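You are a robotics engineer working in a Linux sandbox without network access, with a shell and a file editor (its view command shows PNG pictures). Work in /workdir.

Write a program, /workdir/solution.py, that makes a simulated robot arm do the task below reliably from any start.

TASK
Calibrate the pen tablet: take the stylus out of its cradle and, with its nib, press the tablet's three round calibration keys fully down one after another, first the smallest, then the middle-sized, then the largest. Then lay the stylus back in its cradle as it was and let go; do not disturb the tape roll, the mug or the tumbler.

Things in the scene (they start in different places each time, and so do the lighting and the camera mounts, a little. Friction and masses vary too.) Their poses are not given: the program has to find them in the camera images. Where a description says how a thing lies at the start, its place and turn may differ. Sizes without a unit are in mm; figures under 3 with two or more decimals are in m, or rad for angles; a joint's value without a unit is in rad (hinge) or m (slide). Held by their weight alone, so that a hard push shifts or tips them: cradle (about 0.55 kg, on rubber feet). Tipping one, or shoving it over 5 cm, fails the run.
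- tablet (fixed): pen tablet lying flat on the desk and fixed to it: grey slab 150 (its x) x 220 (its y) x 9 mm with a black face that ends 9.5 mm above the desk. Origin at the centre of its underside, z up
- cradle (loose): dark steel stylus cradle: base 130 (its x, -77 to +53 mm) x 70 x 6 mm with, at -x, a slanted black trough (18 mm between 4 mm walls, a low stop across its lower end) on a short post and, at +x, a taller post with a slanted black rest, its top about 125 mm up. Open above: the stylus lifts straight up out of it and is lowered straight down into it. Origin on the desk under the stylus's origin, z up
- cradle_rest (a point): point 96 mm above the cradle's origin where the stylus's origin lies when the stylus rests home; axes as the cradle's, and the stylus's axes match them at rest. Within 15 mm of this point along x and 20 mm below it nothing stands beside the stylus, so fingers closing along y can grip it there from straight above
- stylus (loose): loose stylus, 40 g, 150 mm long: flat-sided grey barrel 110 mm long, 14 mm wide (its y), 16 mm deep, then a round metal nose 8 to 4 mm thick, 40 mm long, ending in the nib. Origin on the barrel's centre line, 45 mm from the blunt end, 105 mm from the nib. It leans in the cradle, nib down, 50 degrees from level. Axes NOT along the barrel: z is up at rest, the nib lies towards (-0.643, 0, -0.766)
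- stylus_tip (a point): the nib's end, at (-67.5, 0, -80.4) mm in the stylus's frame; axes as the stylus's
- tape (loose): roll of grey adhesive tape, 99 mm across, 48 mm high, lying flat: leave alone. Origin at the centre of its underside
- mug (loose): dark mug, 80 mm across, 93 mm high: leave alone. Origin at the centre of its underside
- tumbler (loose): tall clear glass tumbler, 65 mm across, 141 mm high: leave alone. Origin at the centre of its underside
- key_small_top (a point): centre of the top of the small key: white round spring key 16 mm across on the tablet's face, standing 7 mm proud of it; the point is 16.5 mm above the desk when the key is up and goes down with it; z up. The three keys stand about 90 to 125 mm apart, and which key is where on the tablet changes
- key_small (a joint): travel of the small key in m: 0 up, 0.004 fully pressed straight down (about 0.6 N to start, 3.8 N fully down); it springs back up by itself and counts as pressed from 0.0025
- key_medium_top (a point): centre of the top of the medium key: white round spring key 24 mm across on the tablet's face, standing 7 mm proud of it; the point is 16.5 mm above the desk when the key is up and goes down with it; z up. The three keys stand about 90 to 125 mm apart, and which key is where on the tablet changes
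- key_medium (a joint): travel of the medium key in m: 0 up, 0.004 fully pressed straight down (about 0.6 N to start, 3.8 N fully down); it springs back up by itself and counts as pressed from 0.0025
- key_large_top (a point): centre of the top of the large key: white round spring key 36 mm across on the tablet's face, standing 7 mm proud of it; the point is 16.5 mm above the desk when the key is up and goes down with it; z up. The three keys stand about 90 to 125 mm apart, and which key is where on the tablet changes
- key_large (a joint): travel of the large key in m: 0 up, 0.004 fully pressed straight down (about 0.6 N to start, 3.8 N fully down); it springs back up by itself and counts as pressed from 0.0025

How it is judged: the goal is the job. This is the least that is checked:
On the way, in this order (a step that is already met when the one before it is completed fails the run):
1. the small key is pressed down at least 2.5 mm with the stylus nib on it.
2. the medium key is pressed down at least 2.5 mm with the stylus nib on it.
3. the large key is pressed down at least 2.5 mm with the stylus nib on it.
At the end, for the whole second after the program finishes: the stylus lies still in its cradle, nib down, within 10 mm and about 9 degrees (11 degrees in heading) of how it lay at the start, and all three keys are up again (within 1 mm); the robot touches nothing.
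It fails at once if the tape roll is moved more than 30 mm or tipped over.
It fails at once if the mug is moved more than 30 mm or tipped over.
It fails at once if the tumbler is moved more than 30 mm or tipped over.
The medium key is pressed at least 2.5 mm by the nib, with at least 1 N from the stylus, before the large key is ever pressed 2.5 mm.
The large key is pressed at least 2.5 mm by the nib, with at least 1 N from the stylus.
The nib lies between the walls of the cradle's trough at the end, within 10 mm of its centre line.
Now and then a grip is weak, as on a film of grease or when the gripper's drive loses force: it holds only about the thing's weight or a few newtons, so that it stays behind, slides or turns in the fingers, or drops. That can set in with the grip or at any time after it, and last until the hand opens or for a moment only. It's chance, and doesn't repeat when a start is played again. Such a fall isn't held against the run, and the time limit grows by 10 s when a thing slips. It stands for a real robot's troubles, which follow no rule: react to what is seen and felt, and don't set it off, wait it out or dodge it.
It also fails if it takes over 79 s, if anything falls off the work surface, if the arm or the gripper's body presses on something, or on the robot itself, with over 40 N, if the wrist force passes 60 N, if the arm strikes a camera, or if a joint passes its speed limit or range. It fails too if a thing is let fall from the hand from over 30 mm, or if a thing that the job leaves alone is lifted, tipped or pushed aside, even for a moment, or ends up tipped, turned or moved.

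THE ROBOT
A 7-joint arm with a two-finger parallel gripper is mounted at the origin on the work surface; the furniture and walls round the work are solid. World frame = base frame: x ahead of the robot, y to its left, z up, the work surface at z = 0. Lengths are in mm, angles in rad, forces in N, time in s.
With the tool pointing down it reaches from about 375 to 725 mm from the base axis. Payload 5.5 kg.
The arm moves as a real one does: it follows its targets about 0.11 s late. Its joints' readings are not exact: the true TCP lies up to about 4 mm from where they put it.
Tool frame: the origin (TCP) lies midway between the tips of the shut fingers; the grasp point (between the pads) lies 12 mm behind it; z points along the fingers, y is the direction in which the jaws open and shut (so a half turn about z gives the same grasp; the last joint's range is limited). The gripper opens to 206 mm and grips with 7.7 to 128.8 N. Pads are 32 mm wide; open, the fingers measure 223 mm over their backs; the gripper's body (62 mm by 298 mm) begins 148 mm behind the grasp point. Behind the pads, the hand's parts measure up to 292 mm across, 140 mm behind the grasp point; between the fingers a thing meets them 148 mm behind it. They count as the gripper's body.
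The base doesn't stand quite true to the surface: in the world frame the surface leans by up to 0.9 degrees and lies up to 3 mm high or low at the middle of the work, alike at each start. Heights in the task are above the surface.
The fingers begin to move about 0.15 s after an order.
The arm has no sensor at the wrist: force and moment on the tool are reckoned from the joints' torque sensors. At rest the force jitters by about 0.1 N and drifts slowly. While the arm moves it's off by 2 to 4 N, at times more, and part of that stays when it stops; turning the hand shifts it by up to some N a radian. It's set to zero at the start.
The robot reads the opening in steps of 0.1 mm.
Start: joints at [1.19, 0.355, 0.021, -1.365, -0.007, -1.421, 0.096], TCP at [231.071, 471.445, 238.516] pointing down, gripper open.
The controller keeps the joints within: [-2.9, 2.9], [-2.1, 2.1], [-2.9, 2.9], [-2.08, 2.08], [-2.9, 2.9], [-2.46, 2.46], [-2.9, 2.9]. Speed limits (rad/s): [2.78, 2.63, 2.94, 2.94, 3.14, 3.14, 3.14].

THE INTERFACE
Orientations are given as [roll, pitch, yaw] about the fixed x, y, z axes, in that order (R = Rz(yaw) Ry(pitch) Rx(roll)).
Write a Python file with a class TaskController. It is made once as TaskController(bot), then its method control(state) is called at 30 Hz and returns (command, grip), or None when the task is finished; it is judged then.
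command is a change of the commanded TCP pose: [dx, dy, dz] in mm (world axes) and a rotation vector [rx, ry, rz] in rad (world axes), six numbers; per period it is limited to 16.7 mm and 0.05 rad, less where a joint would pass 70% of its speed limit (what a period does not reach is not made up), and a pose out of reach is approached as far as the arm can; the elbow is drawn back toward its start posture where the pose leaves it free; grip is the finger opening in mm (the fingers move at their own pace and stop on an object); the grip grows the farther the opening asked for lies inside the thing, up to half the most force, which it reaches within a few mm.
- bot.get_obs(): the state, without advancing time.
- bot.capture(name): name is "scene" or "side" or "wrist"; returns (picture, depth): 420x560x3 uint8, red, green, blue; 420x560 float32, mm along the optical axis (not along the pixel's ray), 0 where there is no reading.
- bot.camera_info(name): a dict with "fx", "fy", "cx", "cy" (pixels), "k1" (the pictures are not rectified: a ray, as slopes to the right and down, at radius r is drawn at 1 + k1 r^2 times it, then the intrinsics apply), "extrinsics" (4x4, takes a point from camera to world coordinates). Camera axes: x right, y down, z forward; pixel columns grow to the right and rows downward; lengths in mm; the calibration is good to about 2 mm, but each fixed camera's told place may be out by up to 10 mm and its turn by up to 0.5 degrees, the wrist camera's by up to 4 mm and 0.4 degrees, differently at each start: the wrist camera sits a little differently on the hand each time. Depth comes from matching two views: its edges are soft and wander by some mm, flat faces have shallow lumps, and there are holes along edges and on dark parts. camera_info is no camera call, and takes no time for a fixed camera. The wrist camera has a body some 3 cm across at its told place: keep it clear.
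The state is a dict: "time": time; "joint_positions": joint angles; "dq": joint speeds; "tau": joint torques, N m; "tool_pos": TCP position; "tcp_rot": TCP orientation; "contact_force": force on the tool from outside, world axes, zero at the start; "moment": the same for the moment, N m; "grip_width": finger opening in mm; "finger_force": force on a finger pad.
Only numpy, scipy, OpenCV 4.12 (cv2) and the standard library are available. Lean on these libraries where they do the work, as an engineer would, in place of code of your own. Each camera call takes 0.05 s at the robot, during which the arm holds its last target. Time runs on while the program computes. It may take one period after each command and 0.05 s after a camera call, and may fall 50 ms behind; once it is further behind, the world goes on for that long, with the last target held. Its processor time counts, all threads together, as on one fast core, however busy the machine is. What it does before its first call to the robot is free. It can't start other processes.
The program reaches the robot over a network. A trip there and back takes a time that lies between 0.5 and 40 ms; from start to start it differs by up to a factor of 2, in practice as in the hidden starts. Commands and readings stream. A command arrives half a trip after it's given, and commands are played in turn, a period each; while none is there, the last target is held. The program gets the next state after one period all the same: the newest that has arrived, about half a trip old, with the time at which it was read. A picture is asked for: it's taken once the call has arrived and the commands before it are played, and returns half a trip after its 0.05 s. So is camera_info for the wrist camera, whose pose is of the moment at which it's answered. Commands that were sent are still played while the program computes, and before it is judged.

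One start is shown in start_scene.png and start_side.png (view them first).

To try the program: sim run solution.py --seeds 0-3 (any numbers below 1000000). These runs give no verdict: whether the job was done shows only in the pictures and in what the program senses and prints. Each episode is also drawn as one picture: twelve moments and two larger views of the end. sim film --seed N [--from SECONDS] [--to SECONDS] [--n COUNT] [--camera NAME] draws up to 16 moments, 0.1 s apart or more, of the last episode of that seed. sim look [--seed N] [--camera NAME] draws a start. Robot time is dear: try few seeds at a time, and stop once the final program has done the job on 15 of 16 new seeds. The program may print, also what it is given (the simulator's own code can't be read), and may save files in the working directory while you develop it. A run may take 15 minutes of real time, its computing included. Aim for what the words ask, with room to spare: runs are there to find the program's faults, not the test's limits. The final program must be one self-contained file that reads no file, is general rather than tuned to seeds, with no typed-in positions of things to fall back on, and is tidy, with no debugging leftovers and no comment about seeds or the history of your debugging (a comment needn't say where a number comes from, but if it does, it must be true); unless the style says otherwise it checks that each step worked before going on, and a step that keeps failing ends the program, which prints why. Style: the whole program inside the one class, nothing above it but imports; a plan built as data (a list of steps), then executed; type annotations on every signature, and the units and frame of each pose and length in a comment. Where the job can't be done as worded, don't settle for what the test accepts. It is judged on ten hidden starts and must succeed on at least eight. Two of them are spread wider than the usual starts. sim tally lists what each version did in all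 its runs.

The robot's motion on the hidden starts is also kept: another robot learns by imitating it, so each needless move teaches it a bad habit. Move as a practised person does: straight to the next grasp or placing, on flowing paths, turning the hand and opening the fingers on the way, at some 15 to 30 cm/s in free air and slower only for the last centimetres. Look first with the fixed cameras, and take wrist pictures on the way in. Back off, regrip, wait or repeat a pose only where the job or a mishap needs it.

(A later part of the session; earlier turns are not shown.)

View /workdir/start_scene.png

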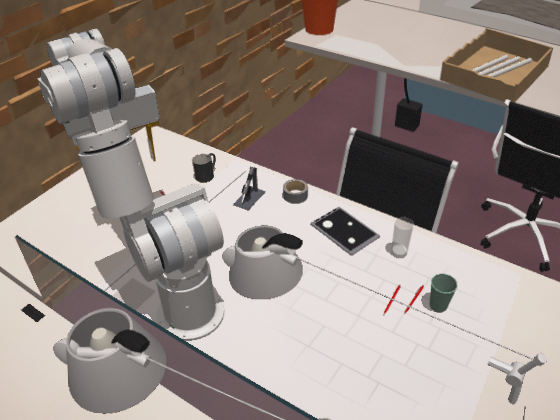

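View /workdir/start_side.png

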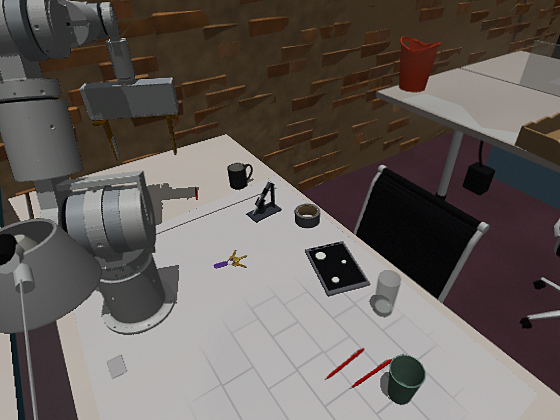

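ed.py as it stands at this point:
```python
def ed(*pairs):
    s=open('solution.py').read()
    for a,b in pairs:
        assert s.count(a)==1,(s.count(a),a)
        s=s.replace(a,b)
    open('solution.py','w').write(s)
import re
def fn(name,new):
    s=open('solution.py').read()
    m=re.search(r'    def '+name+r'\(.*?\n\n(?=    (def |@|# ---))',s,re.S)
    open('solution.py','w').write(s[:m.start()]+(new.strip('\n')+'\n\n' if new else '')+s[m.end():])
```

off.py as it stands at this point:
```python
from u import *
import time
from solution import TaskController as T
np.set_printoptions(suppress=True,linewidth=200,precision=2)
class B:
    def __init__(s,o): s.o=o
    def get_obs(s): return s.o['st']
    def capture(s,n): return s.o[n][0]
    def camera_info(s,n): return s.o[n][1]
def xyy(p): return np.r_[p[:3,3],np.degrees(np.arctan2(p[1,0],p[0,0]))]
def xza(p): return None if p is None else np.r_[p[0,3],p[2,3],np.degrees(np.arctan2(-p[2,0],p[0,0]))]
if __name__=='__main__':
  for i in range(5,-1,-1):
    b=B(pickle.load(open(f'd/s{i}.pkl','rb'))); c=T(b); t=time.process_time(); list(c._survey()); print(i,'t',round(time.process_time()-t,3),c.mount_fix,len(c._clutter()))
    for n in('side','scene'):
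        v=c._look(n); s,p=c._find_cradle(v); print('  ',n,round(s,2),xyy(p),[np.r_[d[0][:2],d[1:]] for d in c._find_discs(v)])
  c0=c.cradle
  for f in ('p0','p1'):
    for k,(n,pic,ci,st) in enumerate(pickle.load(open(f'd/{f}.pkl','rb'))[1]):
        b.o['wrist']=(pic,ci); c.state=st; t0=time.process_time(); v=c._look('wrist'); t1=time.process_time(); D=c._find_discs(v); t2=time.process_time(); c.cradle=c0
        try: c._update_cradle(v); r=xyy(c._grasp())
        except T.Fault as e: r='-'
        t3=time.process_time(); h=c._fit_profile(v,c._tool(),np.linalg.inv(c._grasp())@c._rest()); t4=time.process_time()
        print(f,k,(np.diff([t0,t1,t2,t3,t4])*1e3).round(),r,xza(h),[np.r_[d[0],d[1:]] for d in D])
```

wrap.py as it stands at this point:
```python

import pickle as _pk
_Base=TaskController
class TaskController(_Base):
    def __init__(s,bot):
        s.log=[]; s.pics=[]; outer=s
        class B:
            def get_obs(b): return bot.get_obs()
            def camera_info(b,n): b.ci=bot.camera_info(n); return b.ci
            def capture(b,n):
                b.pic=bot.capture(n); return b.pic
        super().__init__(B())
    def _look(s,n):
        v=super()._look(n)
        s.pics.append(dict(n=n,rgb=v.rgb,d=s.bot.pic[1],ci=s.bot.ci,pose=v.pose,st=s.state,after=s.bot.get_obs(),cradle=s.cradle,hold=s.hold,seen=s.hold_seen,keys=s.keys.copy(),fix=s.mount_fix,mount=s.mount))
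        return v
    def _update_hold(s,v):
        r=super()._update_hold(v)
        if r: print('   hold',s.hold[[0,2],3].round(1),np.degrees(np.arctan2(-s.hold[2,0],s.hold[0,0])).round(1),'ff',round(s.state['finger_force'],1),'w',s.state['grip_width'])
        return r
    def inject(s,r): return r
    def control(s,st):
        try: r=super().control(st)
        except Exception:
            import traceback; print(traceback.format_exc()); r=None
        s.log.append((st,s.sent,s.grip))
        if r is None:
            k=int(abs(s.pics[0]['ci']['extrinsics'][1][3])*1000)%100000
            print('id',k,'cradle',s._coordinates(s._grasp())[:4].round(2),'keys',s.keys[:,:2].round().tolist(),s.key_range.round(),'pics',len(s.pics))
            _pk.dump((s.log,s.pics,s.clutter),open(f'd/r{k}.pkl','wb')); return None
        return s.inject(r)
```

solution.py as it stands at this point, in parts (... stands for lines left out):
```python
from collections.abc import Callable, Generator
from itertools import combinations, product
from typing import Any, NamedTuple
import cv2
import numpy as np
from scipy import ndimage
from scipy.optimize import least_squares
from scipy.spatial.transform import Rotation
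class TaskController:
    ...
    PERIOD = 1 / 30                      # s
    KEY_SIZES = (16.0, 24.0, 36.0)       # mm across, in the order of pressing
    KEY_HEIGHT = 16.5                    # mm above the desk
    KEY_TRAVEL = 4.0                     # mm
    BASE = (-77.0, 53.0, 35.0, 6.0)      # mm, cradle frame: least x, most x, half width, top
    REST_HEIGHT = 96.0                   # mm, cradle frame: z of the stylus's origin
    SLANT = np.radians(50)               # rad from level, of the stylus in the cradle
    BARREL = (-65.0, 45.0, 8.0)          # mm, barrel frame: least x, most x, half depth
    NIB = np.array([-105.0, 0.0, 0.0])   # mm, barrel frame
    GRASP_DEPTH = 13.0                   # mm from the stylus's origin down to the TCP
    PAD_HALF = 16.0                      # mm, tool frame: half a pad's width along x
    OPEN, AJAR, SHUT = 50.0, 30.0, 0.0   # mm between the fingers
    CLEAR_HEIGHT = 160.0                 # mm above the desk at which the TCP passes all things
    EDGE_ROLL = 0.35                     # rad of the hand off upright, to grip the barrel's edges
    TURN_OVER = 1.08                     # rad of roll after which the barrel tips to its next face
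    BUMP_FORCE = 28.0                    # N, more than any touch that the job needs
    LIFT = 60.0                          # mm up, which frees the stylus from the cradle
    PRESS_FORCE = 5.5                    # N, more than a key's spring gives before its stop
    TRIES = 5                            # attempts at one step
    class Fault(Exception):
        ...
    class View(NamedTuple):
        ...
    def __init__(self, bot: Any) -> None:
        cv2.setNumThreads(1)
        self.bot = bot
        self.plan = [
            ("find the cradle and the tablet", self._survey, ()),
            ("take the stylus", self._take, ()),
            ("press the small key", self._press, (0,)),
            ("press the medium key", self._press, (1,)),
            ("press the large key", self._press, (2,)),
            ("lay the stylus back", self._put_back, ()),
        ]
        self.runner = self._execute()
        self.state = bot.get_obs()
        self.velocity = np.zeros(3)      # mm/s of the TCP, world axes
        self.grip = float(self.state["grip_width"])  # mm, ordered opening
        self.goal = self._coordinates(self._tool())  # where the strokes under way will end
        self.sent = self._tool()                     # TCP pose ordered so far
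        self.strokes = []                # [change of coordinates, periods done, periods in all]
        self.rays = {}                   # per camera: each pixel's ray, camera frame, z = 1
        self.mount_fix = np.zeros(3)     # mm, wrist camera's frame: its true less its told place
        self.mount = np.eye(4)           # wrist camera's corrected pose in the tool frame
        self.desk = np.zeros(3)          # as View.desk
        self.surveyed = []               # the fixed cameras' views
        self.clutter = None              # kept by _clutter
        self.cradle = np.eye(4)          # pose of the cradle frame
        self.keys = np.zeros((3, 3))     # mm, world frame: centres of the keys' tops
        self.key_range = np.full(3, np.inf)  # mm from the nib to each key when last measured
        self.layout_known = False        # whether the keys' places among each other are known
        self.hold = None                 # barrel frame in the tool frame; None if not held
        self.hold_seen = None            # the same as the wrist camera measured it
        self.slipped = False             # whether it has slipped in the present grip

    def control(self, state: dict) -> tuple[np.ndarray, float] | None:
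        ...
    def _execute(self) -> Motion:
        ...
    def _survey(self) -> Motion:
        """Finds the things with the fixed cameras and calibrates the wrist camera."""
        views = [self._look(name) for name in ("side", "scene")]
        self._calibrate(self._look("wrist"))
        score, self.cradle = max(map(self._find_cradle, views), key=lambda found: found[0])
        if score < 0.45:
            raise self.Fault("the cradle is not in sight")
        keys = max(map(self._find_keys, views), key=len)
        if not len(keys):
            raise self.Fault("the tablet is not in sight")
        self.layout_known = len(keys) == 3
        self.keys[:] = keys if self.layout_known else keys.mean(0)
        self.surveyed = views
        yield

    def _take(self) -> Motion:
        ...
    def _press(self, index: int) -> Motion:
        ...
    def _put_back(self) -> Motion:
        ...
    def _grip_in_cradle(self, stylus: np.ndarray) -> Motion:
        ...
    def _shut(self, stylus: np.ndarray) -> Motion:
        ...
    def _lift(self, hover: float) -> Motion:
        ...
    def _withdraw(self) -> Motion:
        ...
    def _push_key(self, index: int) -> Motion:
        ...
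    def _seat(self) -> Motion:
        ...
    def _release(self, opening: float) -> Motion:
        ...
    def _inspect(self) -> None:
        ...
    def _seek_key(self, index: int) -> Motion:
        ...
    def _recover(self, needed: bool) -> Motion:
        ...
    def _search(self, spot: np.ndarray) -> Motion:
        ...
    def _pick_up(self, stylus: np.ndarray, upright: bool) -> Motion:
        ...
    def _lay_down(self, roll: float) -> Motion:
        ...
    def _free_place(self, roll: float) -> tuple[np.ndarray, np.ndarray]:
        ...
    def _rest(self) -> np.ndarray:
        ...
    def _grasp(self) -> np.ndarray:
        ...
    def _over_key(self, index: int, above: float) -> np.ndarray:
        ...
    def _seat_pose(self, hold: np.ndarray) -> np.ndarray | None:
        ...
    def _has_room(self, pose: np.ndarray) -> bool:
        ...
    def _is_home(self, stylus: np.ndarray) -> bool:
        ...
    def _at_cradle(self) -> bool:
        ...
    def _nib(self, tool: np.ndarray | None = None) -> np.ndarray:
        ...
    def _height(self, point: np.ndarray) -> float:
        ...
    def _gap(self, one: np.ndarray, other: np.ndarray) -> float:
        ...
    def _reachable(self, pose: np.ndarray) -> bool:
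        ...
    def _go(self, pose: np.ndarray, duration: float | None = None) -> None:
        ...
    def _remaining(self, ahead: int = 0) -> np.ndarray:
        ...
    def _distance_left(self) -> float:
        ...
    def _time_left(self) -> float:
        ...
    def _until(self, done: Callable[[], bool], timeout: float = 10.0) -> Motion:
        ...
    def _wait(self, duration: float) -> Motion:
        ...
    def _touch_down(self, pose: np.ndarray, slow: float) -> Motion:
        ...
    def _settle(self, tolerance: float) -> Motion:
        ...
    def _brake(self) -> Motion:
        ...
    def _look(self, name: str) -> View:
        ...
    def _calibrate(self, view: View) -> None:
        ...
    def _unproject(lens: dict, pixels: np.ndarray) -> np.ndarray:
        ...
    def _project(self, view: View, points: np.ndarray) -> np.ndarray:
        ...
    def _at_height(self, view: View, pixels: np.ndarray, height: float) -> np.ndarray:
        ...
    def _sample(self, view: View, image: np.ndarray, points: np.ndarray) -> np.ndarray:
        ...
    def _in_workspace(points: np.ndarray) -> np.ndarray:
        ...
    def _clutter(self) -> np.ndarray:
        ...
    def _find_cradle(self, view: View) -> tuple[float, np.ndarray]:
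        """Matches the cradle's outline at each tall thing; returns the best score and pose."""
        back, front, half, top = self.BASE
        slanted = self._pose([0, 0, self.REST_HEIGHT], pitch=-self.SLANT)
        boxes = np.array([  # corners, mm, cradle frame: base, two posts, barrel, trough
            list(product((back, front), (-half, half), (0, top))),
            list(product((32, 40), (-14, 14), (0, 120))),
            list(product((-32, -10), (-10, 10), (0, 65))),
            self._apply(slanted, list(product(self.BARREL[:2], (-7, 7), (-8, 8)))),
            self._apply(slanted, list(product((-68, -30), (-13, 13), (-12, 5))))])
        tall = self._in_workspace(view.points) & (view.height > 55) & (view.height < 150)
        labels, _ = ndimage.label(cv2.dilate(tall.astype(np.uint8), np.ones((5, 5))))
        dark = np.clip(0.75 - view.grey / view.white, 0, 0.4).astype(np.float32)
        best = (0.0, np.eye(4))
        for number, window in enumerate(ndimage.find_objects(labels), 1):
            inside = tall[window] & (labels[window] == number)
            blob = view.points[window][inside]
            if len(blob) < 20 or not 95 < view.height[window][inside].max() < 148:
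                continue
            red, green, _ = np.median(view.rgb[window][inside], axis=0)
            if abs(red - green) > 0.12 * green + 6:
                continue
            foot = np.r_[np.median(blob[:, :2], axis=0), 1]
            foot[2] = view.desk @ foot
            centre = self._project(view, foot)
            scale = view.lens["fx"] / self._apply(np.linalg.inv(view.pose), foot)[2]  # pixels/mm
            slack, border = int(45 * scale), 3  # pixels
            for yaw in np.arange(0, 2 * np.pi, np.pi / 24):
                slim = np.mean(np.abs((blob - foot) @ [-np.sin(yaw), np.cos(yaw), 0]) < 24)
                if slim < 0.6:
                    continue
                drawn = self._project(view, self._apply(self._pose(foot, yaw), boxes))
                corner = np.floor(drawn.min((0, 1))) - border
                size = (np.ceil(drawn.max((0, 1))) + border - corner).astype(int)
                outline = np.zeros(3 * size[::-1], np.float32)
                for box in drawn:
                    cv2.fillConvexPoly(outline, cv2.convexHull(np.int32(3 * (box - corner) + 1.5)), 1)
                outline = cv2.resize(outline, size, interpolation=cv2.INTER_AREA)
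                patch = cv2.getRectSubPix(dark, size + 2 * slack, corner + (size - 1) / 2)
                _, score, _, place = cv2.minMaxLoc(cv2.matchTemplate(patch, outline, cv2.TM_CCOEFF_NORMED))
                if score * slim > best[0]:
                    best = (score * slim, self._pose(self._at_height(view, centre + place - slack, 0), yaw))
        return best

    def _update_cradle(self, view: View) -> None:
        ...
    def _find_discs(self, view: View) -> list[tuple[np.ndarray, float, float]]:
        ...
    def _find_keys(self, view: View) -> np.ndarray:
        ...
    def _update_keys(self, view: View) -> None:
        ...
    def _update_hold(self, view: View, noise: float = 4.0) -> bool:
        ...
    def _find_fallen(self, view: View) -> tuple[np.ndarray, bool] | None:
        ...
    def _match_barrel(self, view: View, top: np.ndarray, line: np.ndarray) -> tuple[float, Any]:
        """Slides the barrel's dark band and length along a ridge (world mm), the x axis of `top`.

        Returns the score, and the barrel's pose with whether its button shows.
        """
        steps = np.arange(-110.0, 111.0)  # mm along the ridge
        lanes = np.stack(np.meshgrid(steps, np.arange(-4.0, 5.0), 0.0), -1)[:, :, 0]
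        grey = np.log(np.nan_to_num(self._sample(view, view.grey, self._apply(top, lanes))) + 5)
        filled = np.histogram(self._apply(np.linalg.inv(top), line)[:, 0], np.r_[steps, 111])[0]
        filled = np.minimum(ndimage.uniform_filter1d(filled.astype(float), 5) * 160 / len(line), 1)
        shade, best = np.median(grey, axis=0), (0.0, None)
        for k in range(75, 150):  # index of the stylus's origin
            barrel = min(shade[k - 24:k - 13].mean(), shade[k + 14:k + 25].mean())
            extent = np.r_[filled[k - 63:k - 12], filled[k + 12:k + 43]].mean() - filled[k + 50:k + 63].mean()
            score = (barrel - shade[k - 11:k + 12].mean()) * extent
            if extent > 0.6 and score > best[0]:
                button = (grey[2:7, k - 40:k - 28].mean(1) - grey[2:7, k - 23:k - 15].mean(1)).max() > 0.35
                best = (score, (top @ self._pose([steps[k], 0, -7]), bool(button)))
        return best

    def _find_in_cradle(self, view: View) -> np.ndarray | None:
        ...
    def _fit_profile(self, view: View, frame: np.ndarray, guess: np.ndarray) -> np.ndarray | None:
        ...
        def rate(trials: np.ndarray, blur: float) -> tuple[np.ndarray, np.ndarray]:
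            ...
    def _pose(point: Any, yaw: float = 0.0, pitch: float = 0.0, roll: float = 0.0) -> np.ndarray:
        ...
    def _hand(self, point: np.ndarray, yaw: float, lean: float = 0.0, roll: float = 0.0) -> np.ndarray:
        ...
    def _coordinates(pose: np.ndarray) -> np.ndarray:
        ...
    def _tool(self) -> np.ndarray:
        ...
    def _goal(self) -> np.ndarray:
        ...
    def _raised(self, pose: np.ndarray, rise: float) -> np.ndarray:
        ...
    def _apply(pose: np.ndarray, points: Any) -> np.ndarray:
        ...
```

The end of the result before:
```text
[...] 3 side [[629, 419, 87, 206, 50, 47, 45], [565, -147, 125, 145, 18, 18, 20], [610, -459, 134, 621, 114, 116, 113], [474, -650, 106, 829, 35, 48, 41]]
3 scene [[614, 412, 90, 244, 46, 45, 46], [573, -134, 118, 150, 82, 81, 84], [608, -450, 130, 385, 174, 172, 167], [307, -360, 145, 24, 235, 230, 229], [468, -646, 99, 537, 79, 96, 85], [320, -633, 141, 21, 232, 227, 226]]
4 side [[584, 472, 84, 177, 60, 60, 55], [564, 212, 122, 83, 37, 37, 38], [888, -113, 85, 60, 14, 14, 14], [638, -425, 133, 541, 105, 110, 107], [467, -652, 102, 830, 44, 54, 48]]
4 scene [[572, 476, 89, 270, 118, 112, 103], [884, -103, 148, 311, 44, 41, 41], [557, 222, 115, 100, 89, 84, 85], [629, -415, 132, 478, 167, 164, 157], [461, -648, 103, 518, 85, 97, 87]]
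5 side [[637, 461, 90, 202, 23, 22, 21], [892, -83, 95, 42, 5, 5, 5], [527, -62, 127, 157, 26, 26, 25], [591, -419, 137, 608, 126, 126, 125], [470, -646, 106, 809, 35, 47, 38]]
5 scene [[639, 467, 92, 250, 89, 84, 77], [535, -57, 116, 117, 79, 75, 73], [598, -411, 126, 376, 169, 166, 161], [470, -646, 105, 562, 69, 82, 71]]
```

```bash
cd /workdir; python3 - <<'E'
from ed import *
ed(("""            red, green, _ = np.median(view.rgb[window][inside], axis=0)
            if abs(red - green) > 0.12 * green + 6:
                continue
""",""),
("""            slack, border =""","""            if len(blob) / scale ** 2 > 3200:  # square mm: as bulky as a mug
                continue
            slack, border ="""),
("""                slim = np.mean(np.abs((blob - foot) @ [-np.sin(yaw), np.cos(yaw), 0]) < 24)
                if slim < 0.6:
                    continue
""",""),
("""score * slim > best[0]:
                    best = (score * slim,""","""score > best[0]:
                    best = (score,"""),("score < 0.45","score < 0.5"),
("""        self.surveyed = [] ""","""        self.ground = np.zeros((0, 3))   # mm, world frame: the surfaces round a fallen stylus
        self.surveyed = [] """))
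E
OMP_NUM_THREADS=1 python3 off.py | cut -c1-50 | head -18
python3 - <<'E'
s=open('wrap.py').read()
s=s.replace("def _update_hold(s,v):\n        r=super()._update_hold(v)","def _update_hold(s,v,*a):\n        r=super()._update_hold(v,*a)")
s=s.replace("        if r is None:\n","        big=np.linalg.norm(st['contact_force'])>42 and not getattr(s,'dumped',0)\n        if r is None or big:\n            s.dumped=1; np.set_printoptions(suppress=True)\n").replace("; return None\n        return s.inject(r)","\n        return r and s.inject(r)")
s=s.replace("    def inject(","""    def _find_fallen(s,v):
        r=super()._find_fallen(v); print('   fallen',round(s.state['time'],1),r and (r[0][:3,3].round(1),r[0][:3,0].round(2),r[1])); return r
    def _touch_down(s,p,slow):
        yield from super()._touch_down(p,slow); print('   down',round(s.state['time'],1),s._coordinates(p).round(2).tolist(),'short',round(s._tool()[2,3]-p[2,3],1))
    def _is_home(s,p):
        o=np.linalg.inv(s._rest())@p; print('   home off',o[:3,3].round(1),np.degrees(o[2,0]).round(1)); return super()._is_home(p)
    def inject(""")
open('wrap.py','w').write(s)
E
cat solution.py wrap.py > dev.py; sim run dev.py --seeds 3-8 | grep -v drawn
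```

```text
5 t 0.139 [0.15 3.73 0.  ] 1781
   side 0.81 [518.93 -62.38   5.53 -22.5 ] [array(
   scene 0.6 [ 476.03  -82.64   -6.77 -172.5 ] [ar
4 t 0.103 [1.36 2.08 0.  ] 1753
   side 0.85 [557.97 209.09   2.78 -15.  ] [array(
   scene 0.86 [548.1  215.04   5.29 -15.  ] [array
3 t 0.165 [1.43 0.08 0.  ] 1811
   side 0.7 [ 562.   -145.36   -4.95  -15.  ] [arr
   scene 0.59 [ 555.08 -137.26   -2.95   -7.5 ] [a
2 t 0.148 [ 0.15 -2.02  0.  ] 1858
   side 0.7 [612.4  212.84   4.99 -30.  ] [array([
   scene 0.72 [597.72 212.17   9.69 -22.5 ] [array
1 t 0.115 [ 3.94 -0.77  0.  ] 1705
   side 0.76 [ 595.07 -106.26   -4.06    0.  ] [ar
   scene 0.55 [589.74 -98.86   5.73   0.  ] [array
0 t 0.121 [ 0.88 -1.98  0.  ] 1676
   side 0.91 [487.92 218.53  -3.68   7.5 ] [array(
   scene 0.87 [491.65 213.08  10.24   7.5 ] [array
seed 3: ran (17.38 s, 0.08 s of it while the program computed)
  peaks (forces smoothed over 0.04 s; joint_speed as a share of its limit): {'wrist_N': 12.15, 'joint_speed': 0.3}
  printed:
    0.3 s, find the cradle and the tablet: done
    4.7 s, take the stylus: done
    7.9 s, press the small key: done
    10.1 s, press the medium key: done
    12.2 s, press the large key: done
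       down 14.9 [553.37, -142.66, 81.47, -0.24, 0.0, -0.0] short 0.7
       home off [1.3 0.  1.2] -0.6
    16.0 s, lay the stylus back: done
    id 62328 cradle [ 553.31 -142.62   82.24   -0.24] keys [[528.0, 73.0], [508.0, 186.0], [582.0, 146.0]] [  5. 112.  92.] pics 11
seed 4: ran (19.38 s, 0.14 s of it while the program computed)
  peaks (forces smoothed over 0.04 s; joint_speed as a share of its limit): {'wrist_N': 11.51, 'joint_speed': 0.25}
  printed:
    0.3 s, find the cradle and the tablet: done
    3.8 s, take the stylus: done
    9.0 s, press the small key: done
    11.2 s, press the medium key: done
    13.6 s, press the large key: done
       down 16.9 [561.28, 213.95, 80.83, -0.22, 0.0, -0.0] short 0.7
       home off [ 1.3 -0.   1. ] -0.6
    18.0 s, lay the stylus back: done
    id 59240 cradle [560.96 214.06  81.64  -0.22] keys [[569.0, -209.0], [542.0, -121.0], [475.0, -221.0]] [ 94.   5. 118.] pics 12
seed 5: ran (16.74 s, 0.1 s of it while the program computed)
  peaks (forces smoothed over 0.04 s; joint_speed as a share of its limit): {'wrist_N': 13.56, 'joint_speed': 0.28}
  printed:
    0.3 s, find the cradle and the tablet: done
    4.3 s, take the stylus: done
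    7.4 s, press the small key: done
    9.5 s, press the medium key: done
    11.7 s, press the large key: done
       down 14.3 [519.14, -63.34, 83.45, -0.33, 0.0, -0.0] short 0.6
       home off [0.5 0.  0.5] -0.0
    15.4 s, lay the stylus back: done
    id 69611 cradle [518.9  -63.24  83.73  -0.33] keys [[401.0, 163.0], [387.0, 282.0], [460.0, 223.0]] [117.   5.  95.] pics 11
seed 6: ran (18.22 s, 0.06 s of it while the program computed)
  peaks (forces smoothed over 0.04 s; joint_speed as a share of its limit): {'wrist_N': 11.55, 'joint_speed': 0.28}
  printed:
    0.3 s, find the cradle and the tablet: done
    3.5 s, take the stylus: done
    8.7 s, press the small key: done
    10.8 s, press the medium key: done
    13.0 s, press the large key: done
       down 15.8 [501.63, 260.37, 88.96, -0.12, 0.0, -0.0] short 0.6
       home off [ 0.8 -0.   0.2] 0.0
    16.9 s, lay the stylus back: done
    id 65041 cradle [501.31 260.45  89.9   -0.12] keys [[595.0, -157.0], [626.0, -86.0], [545.0, -47.0]] [  5.  77. 117.] pics 12
seed 7: ran (16.7 s, 0.12 s of it while the program computed)
  peaks (forces smoothed over 0.04 s; joint_speed as a share of its limit): {'wrist_N': 10.75, 'joint_speed': 0.28}
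  printed:
    0.3 s, find the cradle and the tablet: done
    4.3 s, take the stylus: done
    7.4 s, press the small key: done
    9.6 s, press the medium key: done
    11.5 s, press the large key: done
       down 14.3 [519.55, -45.56, 82.39, 0.23, 0.0, 0.0] short 0.7
       home off [0.8 0.  1.2] -0.6
    15.3 s, lay the stylus back: done
    id 80260 cradle [519.11 -45.65  82.76   0.23] keys [[480.0, 158.0], [490.0, 279.0], [557.0, 226.0]] [  4. 122. 106.] pics 11
seed 8: ran (38.29 s, 0.12 s of it while the program computed)
  peaks (forces smoothed over 0.04 s; joint_speed as a share of its limit): {'wrist_N': 13.04, 'joint_speed': 0.31}
  printed:
    0.3 s, find the cradle and the tablet: done
    3.6 s, take the stylus: done
    8.8 s, press the small key: the key's stop was not felt
       hold [  0.6 -14.9] 41.9 ff 23.9 w 13.91
       down 13.1 [592.69, 266.54, 85.68, -0.1, -0.13, -0.0] short 0.8
       home off [1.  0.  0.3] 0.0
    19.2 s, press the small key: done
       hold [  0.6 -10.1] 50.9 ff 64.4 w 13.696
    19.6 s, press the medium key: the stylus has slipped in the fingers
       down 23.9 [589.67, 266.95, 90.71, -0.1, 0.03, 0.0] short 0.8
       home off [ 0.5 -0.   1. ] -0.0
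    30.6 s, press the medium key: done
    32.8 s, press the large key: done
       down 35.8 [591.12, 266.9, 88.07, -0.1, -0.0, -0.0] short 0.6
       home off [ 0.8 -0.   0.2] -0.3
    36.9 s, lay the stylus back: done
    id 57782 cradle [590.33 266.98  86.96  -0.1 ] keys [[492.0, -106.0], [446.0, -186.0], [413.0, -65.0]] [ 93.   5. 122.] pics 24
6 run
```

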